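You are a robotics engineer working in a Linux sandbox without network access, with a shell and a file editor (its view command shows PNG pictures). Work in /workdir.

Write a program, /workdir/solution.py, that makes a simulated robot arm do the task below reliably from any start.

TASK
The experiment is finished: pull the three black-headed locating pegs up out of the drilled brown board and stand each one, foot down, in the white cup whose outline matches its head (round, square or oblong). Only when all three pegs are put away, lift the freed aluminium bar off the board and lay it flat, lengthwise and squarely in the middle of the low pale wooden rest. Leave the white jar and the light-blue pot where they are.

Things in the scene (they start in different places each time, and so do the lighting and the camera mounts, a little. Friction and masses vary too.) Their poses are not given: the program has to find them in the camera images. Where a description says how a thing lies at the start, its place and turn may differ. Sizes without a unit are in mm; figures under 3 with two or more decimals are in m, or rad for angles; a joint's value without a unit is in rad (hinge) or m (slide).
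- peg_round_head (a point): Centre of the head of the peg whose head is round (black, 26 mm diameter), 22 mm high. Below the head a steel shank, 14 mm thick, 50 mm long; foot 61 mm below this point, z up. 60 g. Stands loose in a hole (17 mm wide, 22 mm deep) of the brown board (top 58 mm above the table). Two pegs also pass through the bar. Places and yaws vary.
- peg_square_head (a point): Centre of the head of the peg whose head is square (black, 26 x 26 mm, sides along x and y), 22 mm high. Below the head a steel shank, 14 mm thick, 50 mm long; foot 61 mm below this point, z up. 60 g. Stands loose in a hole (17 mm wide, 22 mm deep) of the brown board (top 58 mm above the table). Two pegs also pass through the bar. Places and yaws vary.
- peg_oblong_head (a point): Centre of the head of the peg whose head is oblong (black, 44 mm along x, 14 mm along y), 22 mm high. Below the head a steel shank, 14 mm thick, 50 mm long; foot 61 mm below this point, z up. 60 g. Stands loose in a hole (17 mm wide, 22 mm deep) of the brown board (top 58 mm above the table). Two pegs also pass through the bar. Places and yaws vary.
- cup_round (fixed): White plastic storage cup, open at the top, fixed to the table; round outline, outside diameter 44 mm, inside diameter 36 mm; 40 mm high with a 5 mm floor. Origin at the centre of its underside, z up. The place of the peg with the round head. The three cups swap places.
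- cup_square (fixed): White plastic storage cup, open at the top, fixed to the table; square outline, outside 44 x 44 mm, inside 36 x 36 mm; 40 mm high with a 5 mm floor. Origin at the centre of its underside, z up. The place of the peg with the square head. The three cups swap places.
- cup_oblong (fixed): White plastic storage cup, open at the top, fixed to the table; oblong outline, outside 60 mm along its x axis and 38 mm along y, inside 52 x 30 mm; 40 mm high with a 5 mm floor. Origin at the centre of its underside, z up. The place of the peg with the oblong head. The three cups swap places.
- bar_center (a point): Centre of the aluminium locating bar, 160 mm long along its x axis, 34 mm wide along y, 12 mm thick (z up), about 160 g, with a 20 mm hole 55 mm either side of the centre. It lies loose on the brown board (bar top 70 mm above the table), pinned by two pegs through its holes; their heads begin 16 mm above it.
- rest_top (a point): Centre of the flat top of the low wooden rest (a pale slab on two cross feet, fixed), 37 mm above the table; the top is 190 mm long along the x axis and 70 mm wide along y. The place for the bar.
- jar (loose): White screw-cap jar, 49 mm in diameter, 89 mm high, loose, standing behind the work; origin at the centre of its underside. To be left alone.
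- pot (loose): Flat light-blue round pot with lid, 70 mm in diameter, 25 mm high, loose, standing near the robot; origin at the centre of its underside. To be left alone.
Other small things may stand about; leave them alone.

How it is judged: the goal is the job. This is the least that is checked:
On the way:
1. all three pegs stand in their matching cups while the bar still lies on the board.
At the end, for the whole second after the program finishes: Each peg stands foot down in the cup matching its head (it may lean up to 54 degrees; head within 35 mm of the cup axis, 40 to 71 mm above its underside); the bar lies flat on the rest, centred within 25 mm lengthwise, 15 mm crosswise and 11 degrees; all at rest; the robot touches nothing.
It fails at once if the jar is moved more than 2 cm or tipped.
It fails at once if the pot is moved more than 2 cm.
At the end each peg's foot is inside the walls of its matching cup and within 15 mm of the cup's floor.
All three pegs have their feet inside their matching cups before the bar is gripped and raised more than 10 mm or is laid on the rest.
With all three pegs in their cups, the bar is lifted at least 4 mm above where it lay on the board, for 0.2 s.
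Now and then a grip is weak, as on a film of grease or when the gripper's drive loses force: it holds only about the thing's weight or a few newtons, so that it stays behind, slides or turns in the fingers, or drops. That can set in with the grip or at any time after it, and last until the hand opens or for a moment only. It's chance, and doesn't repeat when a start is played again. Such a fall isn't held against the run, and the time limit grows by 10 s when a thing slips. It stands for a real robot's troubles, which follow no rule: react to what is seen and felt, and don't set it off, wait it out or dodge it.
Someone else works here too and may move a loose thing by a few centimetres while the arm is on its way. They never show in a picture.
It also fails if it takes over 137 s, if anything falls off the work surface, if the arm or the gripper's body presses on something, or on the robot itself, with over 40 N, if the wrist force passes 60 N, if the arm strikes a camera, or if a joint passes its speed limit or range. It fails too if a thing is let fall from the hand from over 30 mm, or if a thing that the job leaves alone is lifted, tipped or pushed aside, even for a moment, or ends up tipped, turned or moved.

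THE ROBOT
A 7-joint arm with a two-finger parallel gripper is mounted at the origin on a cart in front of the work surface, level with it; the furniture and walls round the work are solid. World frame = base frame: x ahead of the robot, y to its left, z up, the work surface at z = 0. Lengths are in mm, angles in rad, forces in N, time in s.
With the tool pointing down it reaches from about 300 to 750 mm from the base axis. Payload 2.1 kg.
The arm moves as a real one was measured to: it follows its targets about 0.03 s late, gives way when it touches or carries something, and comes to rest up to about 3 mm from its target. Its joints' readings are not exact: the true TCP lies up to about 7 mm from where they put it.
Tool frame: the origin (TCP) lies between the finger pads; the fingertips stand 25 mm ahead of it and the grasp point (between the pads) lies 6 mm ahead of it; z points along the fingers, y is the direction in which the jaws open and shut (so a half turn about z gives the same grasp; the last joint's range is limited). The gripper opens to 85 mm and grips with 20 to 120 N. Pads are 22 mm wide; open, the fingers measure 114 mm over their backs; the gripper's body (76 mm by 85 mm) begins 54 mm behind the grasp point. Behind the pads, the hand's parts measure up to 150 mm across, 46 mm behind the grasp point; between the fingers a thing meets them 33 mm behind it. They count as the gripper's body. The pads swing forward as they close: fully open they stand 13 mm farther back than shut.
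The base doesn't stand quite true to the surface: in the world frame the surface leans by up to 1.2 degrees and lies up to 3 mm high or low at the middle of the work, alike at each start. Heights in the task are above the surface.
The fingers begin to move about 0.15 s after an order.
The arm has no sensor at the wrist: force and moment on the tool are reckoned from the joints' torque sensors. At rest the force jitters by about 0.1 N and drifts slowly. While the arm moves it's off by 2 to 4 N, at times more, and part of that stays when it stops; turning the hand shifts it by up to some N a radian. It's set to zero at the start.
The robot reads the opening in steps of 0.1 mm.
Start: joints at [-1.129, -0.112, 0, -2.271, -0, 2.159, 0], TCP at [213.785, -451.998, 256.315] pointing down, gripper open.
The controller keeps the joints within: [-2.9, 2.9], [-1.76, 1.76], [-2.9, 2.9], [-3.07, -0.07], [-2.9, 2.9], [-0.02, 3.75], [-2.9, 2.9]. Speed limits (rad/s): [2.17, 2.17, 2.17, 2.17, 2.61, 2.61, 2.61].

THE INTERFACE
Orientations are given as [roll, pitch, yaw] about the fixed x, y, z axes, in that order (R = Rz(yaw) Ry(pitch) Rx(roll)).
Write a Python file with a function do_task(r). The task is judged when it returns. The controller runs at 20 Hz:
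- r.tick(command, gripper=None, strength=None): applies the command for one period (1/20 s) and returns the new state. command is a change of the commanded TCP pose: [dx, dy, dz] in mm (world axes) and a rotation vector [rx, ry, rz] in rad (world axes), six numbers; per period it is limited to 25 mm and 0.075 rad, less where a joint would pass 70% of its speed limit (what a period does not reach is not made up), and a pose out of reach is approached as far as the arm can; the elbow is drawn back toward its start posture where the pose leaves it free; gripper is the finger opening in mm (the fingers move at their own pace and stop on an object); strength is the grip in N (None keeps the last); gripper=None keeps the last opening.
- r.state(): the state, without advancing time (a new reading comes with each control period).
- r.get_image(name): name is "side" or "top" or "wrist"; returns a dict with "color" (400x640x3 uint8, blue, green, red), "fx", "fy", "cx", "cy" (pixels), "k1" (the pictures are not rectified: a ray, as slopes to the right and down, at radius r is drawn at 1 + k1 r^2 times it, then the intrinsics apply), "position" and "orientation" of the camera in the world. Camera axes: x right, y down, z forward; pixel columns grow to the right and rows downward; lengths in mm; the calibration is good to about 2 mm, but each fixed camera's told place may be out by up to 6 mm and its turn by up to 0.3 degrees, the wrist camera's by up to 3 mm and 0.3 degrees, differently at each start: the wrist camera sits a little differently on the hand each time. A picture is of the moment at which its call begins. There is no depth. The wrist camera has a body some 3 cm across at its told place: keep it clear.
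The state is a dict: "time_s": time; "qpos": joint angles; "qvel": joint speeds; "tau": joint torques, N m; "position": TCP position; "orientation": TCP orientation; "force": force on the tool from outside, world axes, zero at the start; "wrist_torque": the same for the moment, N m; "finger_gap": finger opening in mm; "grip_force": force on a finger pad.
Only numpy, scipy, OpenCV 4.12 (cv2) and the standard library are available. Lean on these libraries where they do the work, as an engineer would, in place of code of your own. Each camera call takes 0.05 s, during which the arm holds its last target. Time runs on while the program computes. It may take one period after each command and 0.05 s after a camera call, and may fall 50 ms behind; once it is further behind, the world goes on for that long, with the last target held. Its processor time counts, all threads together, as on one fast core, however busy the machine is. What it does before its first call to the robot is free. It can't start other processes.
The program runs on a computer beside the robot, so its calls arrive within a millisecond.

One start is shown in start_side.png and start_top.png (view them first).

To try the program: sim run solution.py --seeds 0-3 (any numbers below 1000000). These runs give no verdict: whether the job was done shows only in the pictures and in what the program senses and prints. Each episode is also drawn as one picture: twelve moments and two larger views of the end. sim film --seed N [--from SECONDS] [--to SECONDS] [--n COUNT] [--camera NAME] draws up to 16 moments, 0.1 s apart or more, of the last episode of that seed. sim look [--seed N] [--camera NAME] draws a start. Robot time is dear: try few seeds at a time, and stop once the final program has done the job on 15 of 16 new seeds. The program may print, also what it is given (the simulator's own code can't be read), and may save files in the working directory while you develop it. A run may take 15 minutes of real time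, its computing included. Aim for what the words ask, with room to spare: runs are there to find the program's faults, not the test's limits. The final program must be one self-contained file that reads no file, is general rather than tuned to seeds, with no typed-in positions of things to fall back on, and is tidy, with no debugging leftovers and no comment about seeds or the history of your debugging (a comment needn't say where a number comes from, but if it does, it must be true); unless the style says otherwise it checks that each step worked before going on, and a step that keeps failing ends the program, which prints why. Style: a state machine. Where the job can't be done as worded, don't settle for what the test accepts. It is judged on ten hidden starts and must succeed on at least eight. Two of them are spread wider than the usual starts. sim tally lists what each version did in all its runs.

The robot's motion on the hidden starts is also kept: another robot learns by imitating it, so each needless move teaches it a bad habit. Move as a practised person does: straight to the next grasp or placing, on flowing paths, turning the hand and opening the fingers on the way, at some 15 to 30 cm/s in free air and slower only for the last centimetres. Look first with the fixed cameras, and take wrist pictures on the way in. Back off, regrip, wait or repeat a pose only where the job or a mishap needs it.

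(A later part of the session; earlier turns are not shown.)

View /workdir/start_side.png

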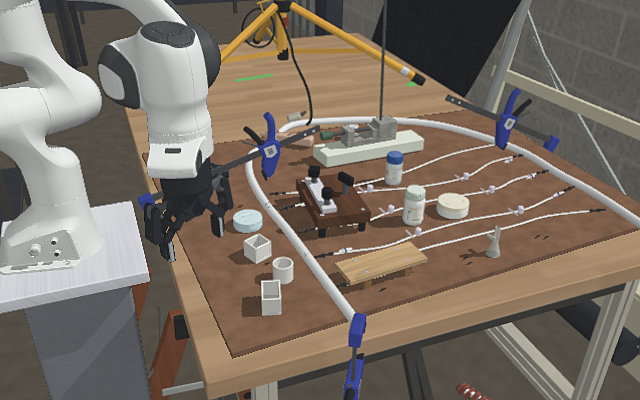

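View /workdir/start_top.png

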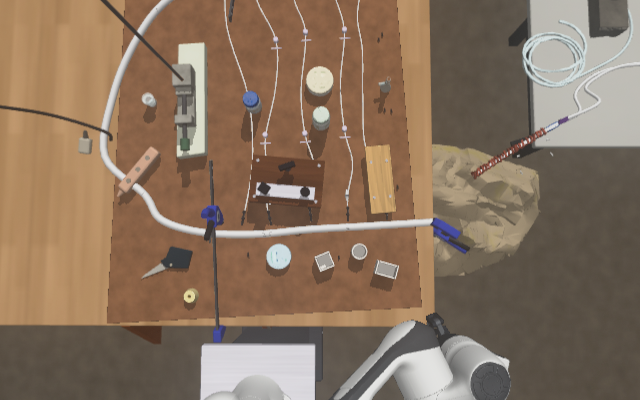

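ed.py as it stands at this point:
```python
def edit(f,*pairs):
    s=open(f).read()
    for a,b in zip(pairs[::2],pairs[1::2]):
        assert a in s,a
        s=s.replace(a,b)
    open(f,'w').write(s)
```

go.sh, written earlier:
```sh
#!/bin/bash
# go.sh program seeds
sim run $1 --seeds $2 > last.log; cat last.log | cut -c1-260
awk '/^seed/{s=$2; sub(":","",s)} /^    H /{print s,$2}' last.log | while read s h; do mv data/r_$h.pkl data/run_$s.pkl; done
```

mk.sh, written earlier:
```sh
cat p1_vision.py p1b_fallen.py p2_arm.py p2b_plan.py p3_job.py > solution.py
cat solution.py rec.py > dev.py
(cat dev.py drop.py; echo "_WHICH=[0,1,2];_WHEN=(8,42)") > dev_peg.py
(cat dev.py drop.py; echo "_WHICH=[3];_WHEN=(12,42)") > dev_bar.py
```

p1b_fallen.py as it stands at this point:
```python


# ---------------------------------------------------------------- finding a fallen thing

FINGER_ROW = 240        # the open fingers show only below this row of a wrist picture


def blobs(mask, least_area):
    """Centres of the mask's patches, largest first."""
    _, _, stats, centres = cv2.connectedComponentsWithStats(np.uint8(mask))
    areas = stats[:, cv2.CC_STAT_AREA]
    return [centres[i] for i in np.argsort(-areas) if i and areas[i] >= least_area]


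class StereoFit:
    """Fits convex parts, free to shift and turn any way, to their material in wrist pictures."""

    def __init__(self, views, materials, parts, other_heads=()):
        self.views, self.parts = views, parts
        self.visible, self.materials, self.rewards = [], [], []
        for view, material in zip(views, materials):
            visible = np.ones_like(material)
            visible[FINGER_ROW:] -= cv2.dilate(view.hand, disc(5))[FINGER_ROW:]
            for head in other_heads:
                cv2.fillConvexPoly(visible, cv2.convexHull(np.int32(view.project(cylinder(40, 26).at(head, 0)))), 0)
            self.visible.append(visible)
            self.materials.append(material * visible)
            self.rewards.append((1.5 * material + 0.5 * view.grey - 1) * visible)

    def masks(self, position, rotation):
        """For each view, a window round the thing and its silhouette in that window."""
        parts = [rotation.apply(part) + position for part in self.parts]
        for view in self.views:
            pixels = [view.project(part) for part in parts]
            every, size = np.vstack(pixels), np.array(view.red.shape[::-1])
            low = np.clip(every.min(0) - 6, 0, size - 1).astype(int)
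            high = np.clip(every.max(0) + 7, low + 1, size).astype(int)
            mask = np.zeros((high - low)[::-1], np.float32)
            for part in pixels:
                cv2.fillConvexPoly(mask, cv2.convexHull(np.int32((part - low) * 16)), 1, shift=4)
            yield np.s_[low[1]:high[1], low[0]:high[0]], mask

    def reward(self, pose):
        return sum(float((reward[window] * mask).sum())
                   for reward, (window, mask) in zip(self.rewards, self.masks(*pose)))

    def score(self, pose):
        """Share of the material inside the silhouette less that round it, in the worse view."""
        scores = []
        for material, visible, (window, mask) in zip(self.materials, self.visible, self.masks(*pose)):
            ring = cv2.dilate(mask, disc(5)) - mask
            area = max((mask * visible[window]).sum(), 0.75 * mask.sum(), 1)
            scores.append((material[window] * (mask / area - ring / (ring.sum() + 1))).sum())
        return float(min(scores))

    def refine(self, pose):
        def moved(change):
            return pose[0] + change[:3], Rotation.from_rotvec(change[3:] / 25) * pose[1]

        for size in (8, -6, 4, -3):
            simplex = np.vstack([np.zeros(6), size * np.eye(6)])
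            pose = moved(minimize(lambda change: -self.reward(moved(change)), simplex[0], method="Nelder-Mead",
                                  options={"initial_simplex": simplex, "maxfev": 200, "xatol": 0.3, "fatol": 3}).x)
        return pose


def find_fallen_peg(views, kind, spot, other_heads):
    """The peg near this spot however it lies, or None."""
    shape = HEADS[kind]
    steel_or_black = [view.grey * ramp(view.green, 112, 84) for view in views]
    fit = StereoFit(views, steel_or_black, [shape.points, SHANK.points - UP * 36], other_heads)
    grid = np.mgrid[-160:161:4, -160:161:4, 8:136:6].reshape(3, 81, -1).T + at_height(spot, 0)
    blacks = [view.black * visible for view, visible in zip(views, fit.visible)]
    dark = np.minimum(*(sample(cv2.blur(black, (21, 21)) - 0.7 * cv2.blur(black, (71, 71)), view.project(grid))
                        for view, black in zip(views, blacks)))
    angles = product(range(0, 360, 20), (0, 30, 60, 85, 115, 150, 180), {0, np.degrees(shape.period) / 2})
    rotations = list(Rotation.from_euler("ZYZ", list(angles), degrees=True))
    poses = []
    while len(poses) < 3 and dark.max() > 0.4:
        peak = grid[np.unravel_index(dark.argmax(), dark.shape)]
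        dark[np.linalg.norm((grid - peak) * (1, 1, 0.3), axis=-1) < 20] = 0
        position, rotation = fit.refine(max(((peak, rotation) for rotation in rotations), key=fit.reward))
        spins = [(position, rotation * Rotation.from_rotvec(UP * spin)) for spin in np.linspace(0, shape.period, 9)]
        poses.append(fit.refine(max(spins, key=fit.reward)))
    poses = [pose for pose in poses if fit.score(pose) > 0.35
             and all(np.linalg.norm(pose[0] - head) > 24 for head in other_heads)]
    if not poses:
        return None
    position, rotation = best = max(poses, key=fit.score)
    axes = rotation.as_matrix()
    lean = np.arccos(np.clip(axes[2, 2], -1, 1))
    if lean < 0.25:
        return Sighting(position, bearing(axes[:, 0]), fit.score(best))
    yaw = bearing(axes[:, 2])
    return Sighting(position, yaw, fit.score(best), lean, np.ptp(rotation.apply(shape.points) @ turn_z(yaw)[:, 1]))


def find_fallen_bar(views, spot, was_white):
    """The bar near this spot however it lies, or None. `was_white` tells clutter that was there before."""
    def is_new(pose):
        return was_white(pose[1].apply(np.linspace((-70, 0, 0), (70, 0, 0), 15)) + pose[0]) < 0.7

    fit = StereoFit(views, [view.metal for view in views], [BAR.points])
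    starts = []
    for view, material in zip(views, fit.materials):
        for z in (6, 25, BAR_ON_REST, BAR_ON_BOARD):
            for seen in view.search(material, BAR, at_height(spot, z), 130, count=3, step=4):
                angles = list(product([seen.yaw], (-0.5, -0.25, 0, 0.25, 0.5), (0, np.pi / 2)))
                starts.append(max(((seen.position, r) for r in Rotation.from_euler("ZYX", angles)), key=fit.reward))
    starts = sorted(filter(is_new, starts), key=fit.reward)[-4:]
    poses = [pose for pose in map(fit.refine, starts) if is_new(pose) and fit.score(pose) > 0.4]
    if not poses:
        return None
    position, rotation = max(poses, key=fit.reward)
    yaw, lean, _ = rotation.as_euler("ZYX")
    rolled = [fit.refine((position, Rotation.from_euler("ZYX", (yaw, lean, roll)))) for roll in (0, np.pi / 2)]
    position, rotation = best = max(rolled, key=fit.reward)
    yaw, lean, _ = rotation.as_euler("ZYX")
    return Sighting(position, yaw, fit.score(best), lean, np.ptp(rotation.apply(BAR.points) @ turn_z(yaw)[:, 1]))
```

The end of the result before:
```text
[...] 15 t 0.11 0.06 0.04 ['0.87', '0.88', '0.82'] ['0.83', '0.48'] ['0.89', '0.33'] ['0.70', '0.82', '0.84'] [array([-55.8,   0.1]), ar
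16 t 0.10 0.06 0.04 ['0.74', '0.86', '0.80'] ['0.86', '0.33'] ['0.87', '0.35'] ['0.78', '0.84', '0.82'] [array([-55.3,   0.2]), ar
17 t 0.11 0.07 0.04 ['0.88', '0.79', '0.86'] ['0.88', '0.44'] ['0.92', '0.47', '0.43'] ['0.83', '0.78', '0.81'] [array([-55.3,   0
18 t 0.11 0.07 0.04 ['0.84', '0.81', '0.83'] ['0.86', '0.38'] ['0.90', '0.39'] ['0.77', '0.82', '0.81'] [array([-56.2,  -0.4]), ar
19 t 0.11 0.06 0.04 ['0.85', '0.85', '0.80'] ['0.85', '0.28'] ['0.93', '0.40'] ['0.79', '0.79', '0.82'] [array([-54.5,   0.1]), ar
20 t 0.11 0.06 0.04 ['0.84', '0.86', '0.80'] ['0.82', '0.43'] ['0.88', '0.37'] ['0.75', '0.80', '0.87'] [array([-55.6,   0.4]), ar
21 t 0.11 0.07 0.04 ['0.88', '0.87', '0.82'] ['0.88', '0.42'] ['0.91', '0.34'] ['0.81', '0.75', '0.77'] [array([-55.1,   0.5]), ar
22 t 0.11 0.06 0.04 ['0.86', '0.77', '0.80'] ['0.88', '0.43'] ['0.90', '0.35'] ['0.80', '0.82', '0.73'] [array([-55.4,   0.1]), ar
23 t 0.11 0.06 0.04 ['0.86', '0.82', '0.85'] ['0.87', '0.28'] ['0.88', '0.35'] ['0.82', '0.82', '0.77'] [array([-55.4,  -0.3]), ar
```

```bash
cd /workdir; python3 - <<'E'
from ed import edit
edit('p1b_fallen.py',"self.rewards.append((1.5 * material + 0.5 * view.grey - 1) * visible)","self.rewards.append(cv2.GaussianBlur(1.5 * material + 0.5 * view.grey - 1, (0, 0), 1.5) * visible)",
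'''            mask = np.zeros((high - low)[::-1], np.float32)
            for part in pixels:
                cv2.fillConvexPoly(mask, cv2.convexHull(np.int32((part - low) * 16)), 1, shift=4)
''','''            fine = np.zeros(4 * (high - low)[::-1], np.uint8)
            for part in pixels:
                cv2.fillConvexPoly(fine, cv2.convexHull(np.int32((part - low + 0.5) * 4)), 255)
            mask = cv2.resize(fine, None, fx=0.25, fy=0.25, interpolation=cv2.INTER_AREA) / np.float32(255)
''')
edit('p3_job.py',"(-50, 50)","(-60, 60)")
E
sh mk.sh;  OPENBLAS_NUM_THREADS=1 python3 tf.py
```

```text
100 0 0.8s (array([ 524. , -262.1,   26.6]), 'yaw -85 lean 63 w 35 sc 0.82')
100 2 0.8s (array([ 521.1, -264.2,   31.5]), 'yaw -85 lean 61 w 35 sc 0.84')
100 4 0.8s (array([ 521.5, -263. ,   34.8]), 'yaw -85 lean 58 w 33 sc 0.80')
101 0 0.7s (array([ 509.3, -232.6,    3.7]), 'yaw -127 lean 92 w 26 sc 0.88')
101 2 0.8s (array([ 507.4, -233.2,    8.5]), 'yaw -128 lean 88 w 26 sc 0.88')
102 0 0.7s (array([ 449.1, -283.8,    9.9]), 'yaw -85 lean 86 w 26 sc 0.89')
102 2 0.7s (array([ 449.1, -284.4,   11.8]), 'yaw -85 lean 82 w 26 sc 0.90')
104 0 0.7s (array([ 516.2, -262.1,   34.5]), 'yaw -100 lean 61 w 26 sc 0.81')
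104 4 0.7s (array([ 517.7, -262.7,   34. ]), 'yaw -99 lean 58 w 26 sc 0.81')
105 0 0.7s (array([ 577.7, -282.6,   18.4]), 'yaw -50 lean 92 w 30 sc 0.71')
105 2 0.8s (array([ 578.1, -283.4,   18.5]), 'yaw -49 lean 93 w 26 sc 0.82')
106 0 0.8s (array([ 435. , -219.6,   14.4]), 'yaw -91 lean 81 w 28 sc 0.81')
106 2 0.8s (array([ 433.4, -219.3,   16. ]), 'yaw -91 lean 83 w 26 sc 0.88')
108 0 0.9s (array([646.2, -28.6,  65.2]), 'yaw 94 lean 90 w 46 sc 0.81')
108 2 0.9s (array([644.3, -32.3,  63.9]), 'yaw 94 lean 94 w 45 sc 0.88')
110 0 0.8s (array([ 576.6, -239.4,   28.3]), 'yaw 167 lean 5 w 13 sc 0.59')
110 2 1.4s (array([ 562.9, -235.5,   43.6]), 'yaw 167 lean 1 w 16 sc 0.51')
111 0 0.9s (array([ 567.2, -345.9,   48.8]), 'yaw 166 lean 0 w 34 sc 0.90')
111 2 1.6s (array([ 566.9, -346.1,   49.6]), 'yaw 166 lean -1 w 35 sc 0.87')
112 0 0.9s (array([ 582.4, -276.7,   25.3]), 'yaw 177 lean -5 w 36 sc 0.67')
112 2 1.3s (array([ 583.9, -276.8,   22.8]), 'yaw -2 lean 0 w 36 sc 0.75')
113 0 1.8s (array([ 548.2, -182.9,   69.2]), 'yaw 120 lean 1 w 36 sc 0.83')
113 2 1.0s (array([ 550.1, -181.2,   71.2]), 'yaw 120 lean 0 w 36 sc 0.85')
113 4 1.0s (array([ 550.4, -179.7,   70.3]), 'yaw 120 lean 0 w 34 sc 0.89')
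```

```bash
cd /workdir; python3 - <<'E'
from ed import edit
edit('p1b_fallen.py',"[view.metal for view in views]","[cv2.erode(view.metal, disc(1)) for view in views]",
'''    position, rotation = max(poses, key=fit.reward)
    yaw''','''    position, rotation = best = max(poses, key=fit.reward)
    yaw''',"max(rolled, key","max(best, *rolled, key","[-4:]","[-5:]")
E
sh mk.sh;  OPENBLAS_NUM_THREADS=1 python3 tf.py | grep "^11"; echo "_WHICH=[0,0,1]" >> dev_peg.py; sed -i 's/cut -c1-260/sed -e "s,np.float64,,g;s,array,,g" -E -e "s,([0-9]\\.[0-9][0-9])[0-9]+,\\1,g" | grep -v "printed:\\|    H " | cut -c1-220/' go.sh; ./go.sh dev_peg.py 100,101,102,106,108
```

```text
110 0 1.0s (array([ 576.4, -239.6,   28.3]), 'yaw 167 lean 7 w 13 sc 0.64')
110 2 1.7s (array([ 562.4, -235.5,   42.2]), 'yaw 167 lean 2 w 15 sc 0.51')
111 0 1.1s (array([ 567.6, -346. ,   47.6]), 'yaw 166 lean -0 w 35 sc 0.92')
111 2 1.9s (array([ 567. , -346.2,   47.9]), 'yaw 166 lean -0 w 35 sc 0.91')
112 0 1.1s (array([ 582.6, -276.2,   23.5]), 'yaw 177 lean -6 w 36 sc 0.72')
112 2 1.6s (array([ 583.8, -277.1,   19.9]), 'yaw -2 lean 1 w 36 sc 0.81')
113 0 2.1s (array([ 548.1, -182.8,   68.2]), 'yaw 120 lean 1 w 36 sc 0.88')
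113 2 1.2s (array([ 550. , -181.3,   68.3]), 'yaw 120 lean 1 w 34 sc 0.89')
113 4 1.1s (array([ 550.7, -180.2,   69.1]), 'yaw 120 lean -0 w 34 sc 0.94')
seed 100: ran (59.24 s, 4.29 s of it while the program computed)
  peaks (forces smoothed over 0.04 s; joint_speed as a share of its limit): {'wrist_N': 18.71, 'joint_speed': 0.72}
    DROP plan (1, 21)
    11.0 s, square, stand_peg: it slipped out of the fingers
       16.8 after search square [ 556.27 -324.61  230.      0.04    0.  ] Sighting(position=([ 519.84, -262.39,   29.66]), yaw=(-1.43), score=0.81, lean=(1.06), width=(36.14))
       19.3 after reach_fallen square [ 520.68 -264.51  137.37   -1.4     0.26] Grasp(pose=([ 519.96, -263.29,   39.3 ,   -1.43,    0.26]), width=(36.14), opening=(48.14), lean=(1.06), low=np.False_, direct=np.True_)
       19.8 after take square [ 519.96 -263.29   46.65   -1.43    0.26] 48.12 None
    19.8 s, square, take: the fingers met something on the way down
       22.4 after search square [ 584.05 -288.88  230.     -1.43    0.  ] Sighting(position=([ 517.45, -264.61,   32.  ]), yaw=(-1.43), score=0.80, lean=(1.10), width=(36.35))
       27.3 after reach_fallen square [ 518.62 -265.87  149.52    1.66   -0.26] Grasp(pose=([ 517.58, -265.5 ,   41.64,    1.71,   -0.26]), width=(36.35), opening=(60.35), lean=(-1.10), low=np.False_, direct=np.True_)
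       27.9 after take square [ 517.58 -265.5    46.26    1.71   -0.26] 60.42 None
    27.9 s, square, take: the fingers met something on the way down
       30.6 after search square [ 467.66 -216.17  230.      1.33    0.  ] Sighting(position=([ 518.87, -261.32,   32.18]), yaw=(-1.40), score=0.78, lean=(1.11), width=(36.04))
       32.5 after reach_fallen square [ 516.67 -253.05  131.37    1.73    0.68] Grasp(pose=([ 517.63, -253.77,   42.41,    1.73,    0.7 ]), width=(36.04), opening=(60.04), lean=(-1.11), low=np.False_, direct=np.False_)
       33.1 after take square [ 517.63 -253.77   42.83    1.73    0.7 ] 60.10 None
    33.1 s, square, take: the fingers met something on the way down
       36.0 after search square [ 585.41 -241.4   230.      1.33    0.  ] Sighting(position=([ 518.7 , -260.58,   31.27]), yaw=(-1.41), score=0.78, lean=(1.10), width=(36.68))
       40.4 after reach_fallen square [ 520.21 -263.17  146.04   -1.37    0.52] Grasp(pose=([ 519.16, -263.52,   42.42,   -1.41,    0.52]), width=(36.68), opening=(60.68), lean=(1.10), low=np.False_, direct=np.True_)
       41.6 after take square [ 519.16 -263.52   42.42   -1.41    0.52] 33.60 [ 3.   -0.   11.14]
       44.4 after stand_peg square [ 415.32 -358.37   79.38   -1.46   -0.58]
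       46.5 after reach round [594.71 -39.34 169.99  -1.46  -0.02]
       47.8 after take round [599.15 -30.9  106.    -1.46   0.  ] 24.38 [ 0. -0.  9.]
       50.8 after stand_peg round [ 383.5  -265.4    71.59   -1.46    0.  ]
       52.5 after reach bar [578.72 -88.08 141.73  -1.83   0.  ]
       53.7 after take bar [582.6  -85.28  86.28  -1.85   0.  ] 32.54 [-0. -0. 19.]
       56.8 after lay_bar bar [ 609.15 -351.51   62.23   -0.21    0.  ]
    The bar lies 4.2 mm along, -1.4 mm across and -0.2 degrees off the middle.
       57.8 after check_bar bar [ 609.15 -351.51  158.     -0.21    0.  ]
    0.82/11 0.77/3 0.69/2 0.89/8 0.82/2 0.70/6 0.51/4 0.84/4
    Done: the pegs stand in their cups and the bar lies on the rest.
seed 101: ran (13.22 s, 1.62 s of it while the program computed)
  peaks (forces smoothed over 0.04 s; joint_speed as a share of its limit): {'wrist_N': 9.45, 'joint_speed': 0.44}
    DROP plan (0, 14)
    5.2 s, round, stand_peg: it slipped out of the fingers
       7.6 after search round [ 632.62 -187.49  230.     -1.13    0.  ] Sighting(position=([ 506.7 , -232.82,   13.16]), yaw=(-2.31), score=0.85, lean=(1.44), width=(25.92))
       10.0 after reach_fallen round [ 525.67 -213.55  132.82   -2.3     0.  ] Grasp(pose=([ 524.22, -213.9 ,   27.  ,   -2.32,    0.  ]), width=14, opening=26, lean=(1.44), low=np.True_, direct=False)
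       11.2 after take round [ 524.22 -213.9    29.48   -2.32    0.  ] 11.97 [25.79  0.   16.32]
       11.2 after move_clear round [ 524.22 -213.9    29.48   -2.32    0.  ]
    11.2 s, round, move_clear: there is no open ground to lay it on
       11.2 after move_clear round [ 524.22 -213.9    29.48   -2.32    0.  ]
    11.2 s, round, move_clear: there is no open ground to lay it on
       11.2 after move_clear round [ 524.22 -213.9    29.48   -2.32    0.  ]
    11.2 s, round, move_clear: there is no open ground to lay it on
       11.2 after move_clear round [ 524.22 -213.9    29.48   -2.32    0.  ]
    11.2 s, round, move_clear: there is no open ground to lay it on
       11.2 after move_clear round [ 524.22 -213.9    29.48   -2.32    0.  ]
    11.2 s, round, move_clear: there is no open ground to lay it on
    Stopped: this step keeps failing (round).
seed 102: ran (31.35 s, 0.2 s of it while the program computed)
  peaks (forces smoothed over 0.04 s; joint_speed as a share of its limit): {'wrist_N': 11.29, 'joint_speed': 0.62}
    DROP plan (0, 17)
    4.5 s, round, stand_peg: it slipped out of the fingers
       5.4 after reach round [ 533.92 -140.93  178.     -1.13    0.  ]
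       6.7 after take round [ 534.03 -141.3   106.     -1.13    0.  ] 24.48 [ 0. -0.  9.]
       9.5 after stand_peg round [ 350.88 -385.27   77.79   -1.13    0.  ]
       11.7 after reach oblong [ 598.02 -102.95  169.98    0.16    0.  ]
       12.9 after take oblong [605.54 -95.92 106.     0.18   0.  ] 13.25 [ 0. -0.  9.]
       15.8 after stand_peg oblong [ 412.62 -308.49   72.1     0.18    0.  ]
       17.6 after reach square [542.29 -43.44 169.92  -0.37   0.  ]
       18.9 after take square [547.31 -32.42 106.    -0.33   0.  ] 25.33 [ 0. -0.  9.]
       22.2 after stand_peg square [ 312.11 -301.47   71.01   -0.33    0.  ]
       24.4 after reach bar [532.69 -93.9  148.85  -1.64   0.  ]
       25.7 after take bar [541.41 -86.29  86.3   -1.68   0.  ] 32.54 [ 0. -0. 19.]
       28.9 after lay_bar bar [ 582.86 -349.41   64.5     0.16    0.  ]
    The bar lies -1.3 mm along, 1.5 mm across and -0.7 degrees off the middle.
       29.9 after check_bar bar [ 582.86 -349.41  158.      0.16    0.  ]
    0.81/7 0.80/0 0.68/1 0.79/1 0.87/1 0.76/1 0.88/0 0.67/1 0.84/3
    Done: the pegs stand in their cups and the bar lies on the rest.
seed 106: ran (23.57 s, 2.38 s of it while the program computed)
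  peaks (forces smoothed over 0.04 s; joint_speed as a share of its limit): {'wrist_N': 11.01, 'joint_speed': 0.36}
    DROP plan (1, 23)
    11.4 s, square, stand_peg: it slipped out of the fingers
       16.9 after search square [ 421.23 -291.08  230.     -0.64    0.  ] Sighting(position=([ 428.97, -220.95,   11.97]), yaw=(-1.68), score=0.86, lean=(1.48), width=(26.84))
       20.5 after reach_fallen square [ 428.94 -221.28  148.82    1.41    0.34] Grasp(pose=([ 429.12, -219.62,   28.12,    1.45,    0.35]), width=(26.84), opening=(38.84), lean=(-1.48), low=np.True_, direct=np.False_)
       21.8 after take square [ 429.12 -219.62   32.29    1.45    0.35] 25.01 [ 5.69  0.   19.54]
       21.8 after move_clear square [ 429.12 -219.62   32.29    1.45    0.35]
    21.8 s, square, move_clear: there is no open ground to lay it on
       21.8 after move_clear square [ 429.12 -219.62   32.29    1.45    0.35]
    21.8 s, square, move_clear: there is no open ground to lay it on
       21.8 after move_clear square [ 429.12 -219.62   32.29    1.45    0.35]
    21.8 s, square, move_clear: there is no open ground to lay it on
       21.8 after move_clear square [ 429.12 -219.62   32.29    1.45    0.35]
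    21.8 s, square, move_clear: there is no open ground to lay it on
       21.8 after move_clear square [ 429.12 -219.62   32.29    1.45    0.35]
    21.8 s, square, move_clear: there is no open ground to lay it on
    Stopped: this step keeps failing (square).
seed 108: ran (47.41 s, 2.31 s of it while the program computed)
  peaks (forces smoothed over 0.04 s; joint_speed as a share of its limit): {'wrist_N': 17.57, 'joint_speed': 0.7}
    DROP plan (1, 9)
    11.4 s, oblong, stand_peg: it slipped out of the fingers
       11.9 after reach oblong [643.6  -96.65 170.77   0.57   0.  ]
    11.9 s, oblong, reach: it is not where it was
       13.9 after search oblong [ 709.74 -121.1   230.      0.57    0.  ] Sighting(position=([644.71, -29.58,  65.46]), yaw=(1.66), score=0.84, lean=(1.62), width=(45.05))
       16.5 after reach_fallen oblong [650.49 -80.1  132.88   1.64   0.  ] Grasp(pose=([649.34, -79.31,  85.  ,   1.66,   0.  ]), width=14, opening=38, lean=(1.62), low=np.True_, direct=False)
       17.6 after take oblong [649.34 -79.31  87.72   1.66   0.  ] 11.66 [49.94 -0.   22.26]
       21.3 after move_clear oblong [ 372.61 -167.57   25.72    0.09   -0.12]
       24.2 after search oblong [453.91 -99.74 230.     0.09   0.  ] Sighting(position=([ 426.6 , -162.66,   10.68]), yaw=(0.13), score=0.86, lean=(1.49), width=(44.94))
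       25.9 after reach_fallen oblong [ 432.94 -160.16  135.01    0.13    0.61] Grasp(pose=([ 432.35, -161.87,   28.69,    0.14,    0.63]), width=(44.94), opening=(68.94), lean=(1.49), low=np.True_, direct=np.True_)
       27.4 after take oblong [ 432.35 -161.87   27.69    0.14    0.63] 42.50 [ 5.31  0.   17.16]
       31.7 after stand_peg oblong [ 330.18 -367.75   79.81   -1.6    -0.86]
       34.1 after reach square [582.99 -40.48 169.99  -1.63  -0.02]
       35.3 after take square [588.61 -32.99 106.    -1.66   0.  ] 25.22 [ 0. -0.  9.]
       38.6 after stand_peg square [ 335.67 -282.6    72.03   -1.66    0.  ]
       40.4 after reach bar [574.91 -93.72 145.96  -1.65   0.  ]
       41.7 after take bar [583.42 -86.87  86.36  -1.66   0.  ] 32.54 [ 0. -0. 19.]
       45.0 after lay_bar bar [ 572.61 -347.62   62.62    0.22    0.  ]
    The bar lies -3.6 mm along, -0.7 mm across and -0.3 degrees off the middle.
       46.0 after check_bar bar [ 572.61 -347.62  158.      0.22    0.  ]
    0.78/2 0.74/1 0.78/4 0.21/26 0.84/5 0.81/1 0.74/2 0.75/0 0.85/3
    Done: the pegs stand in their cups and the bar lies on the rest.
seed 100 drawn, picture: /workdir/pics/film_56_100.png
seed 101 drawn, picture: /workdir/pics/film_56_101.png
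seed 102 drawn, picture: /workdir/pics/film_56_102.png
seed 106 drawn, picture: /workdir/pics/film_56_106.png
seed 108 drawn, picture: /workdir/pics/film_56_108.png
5 run
```

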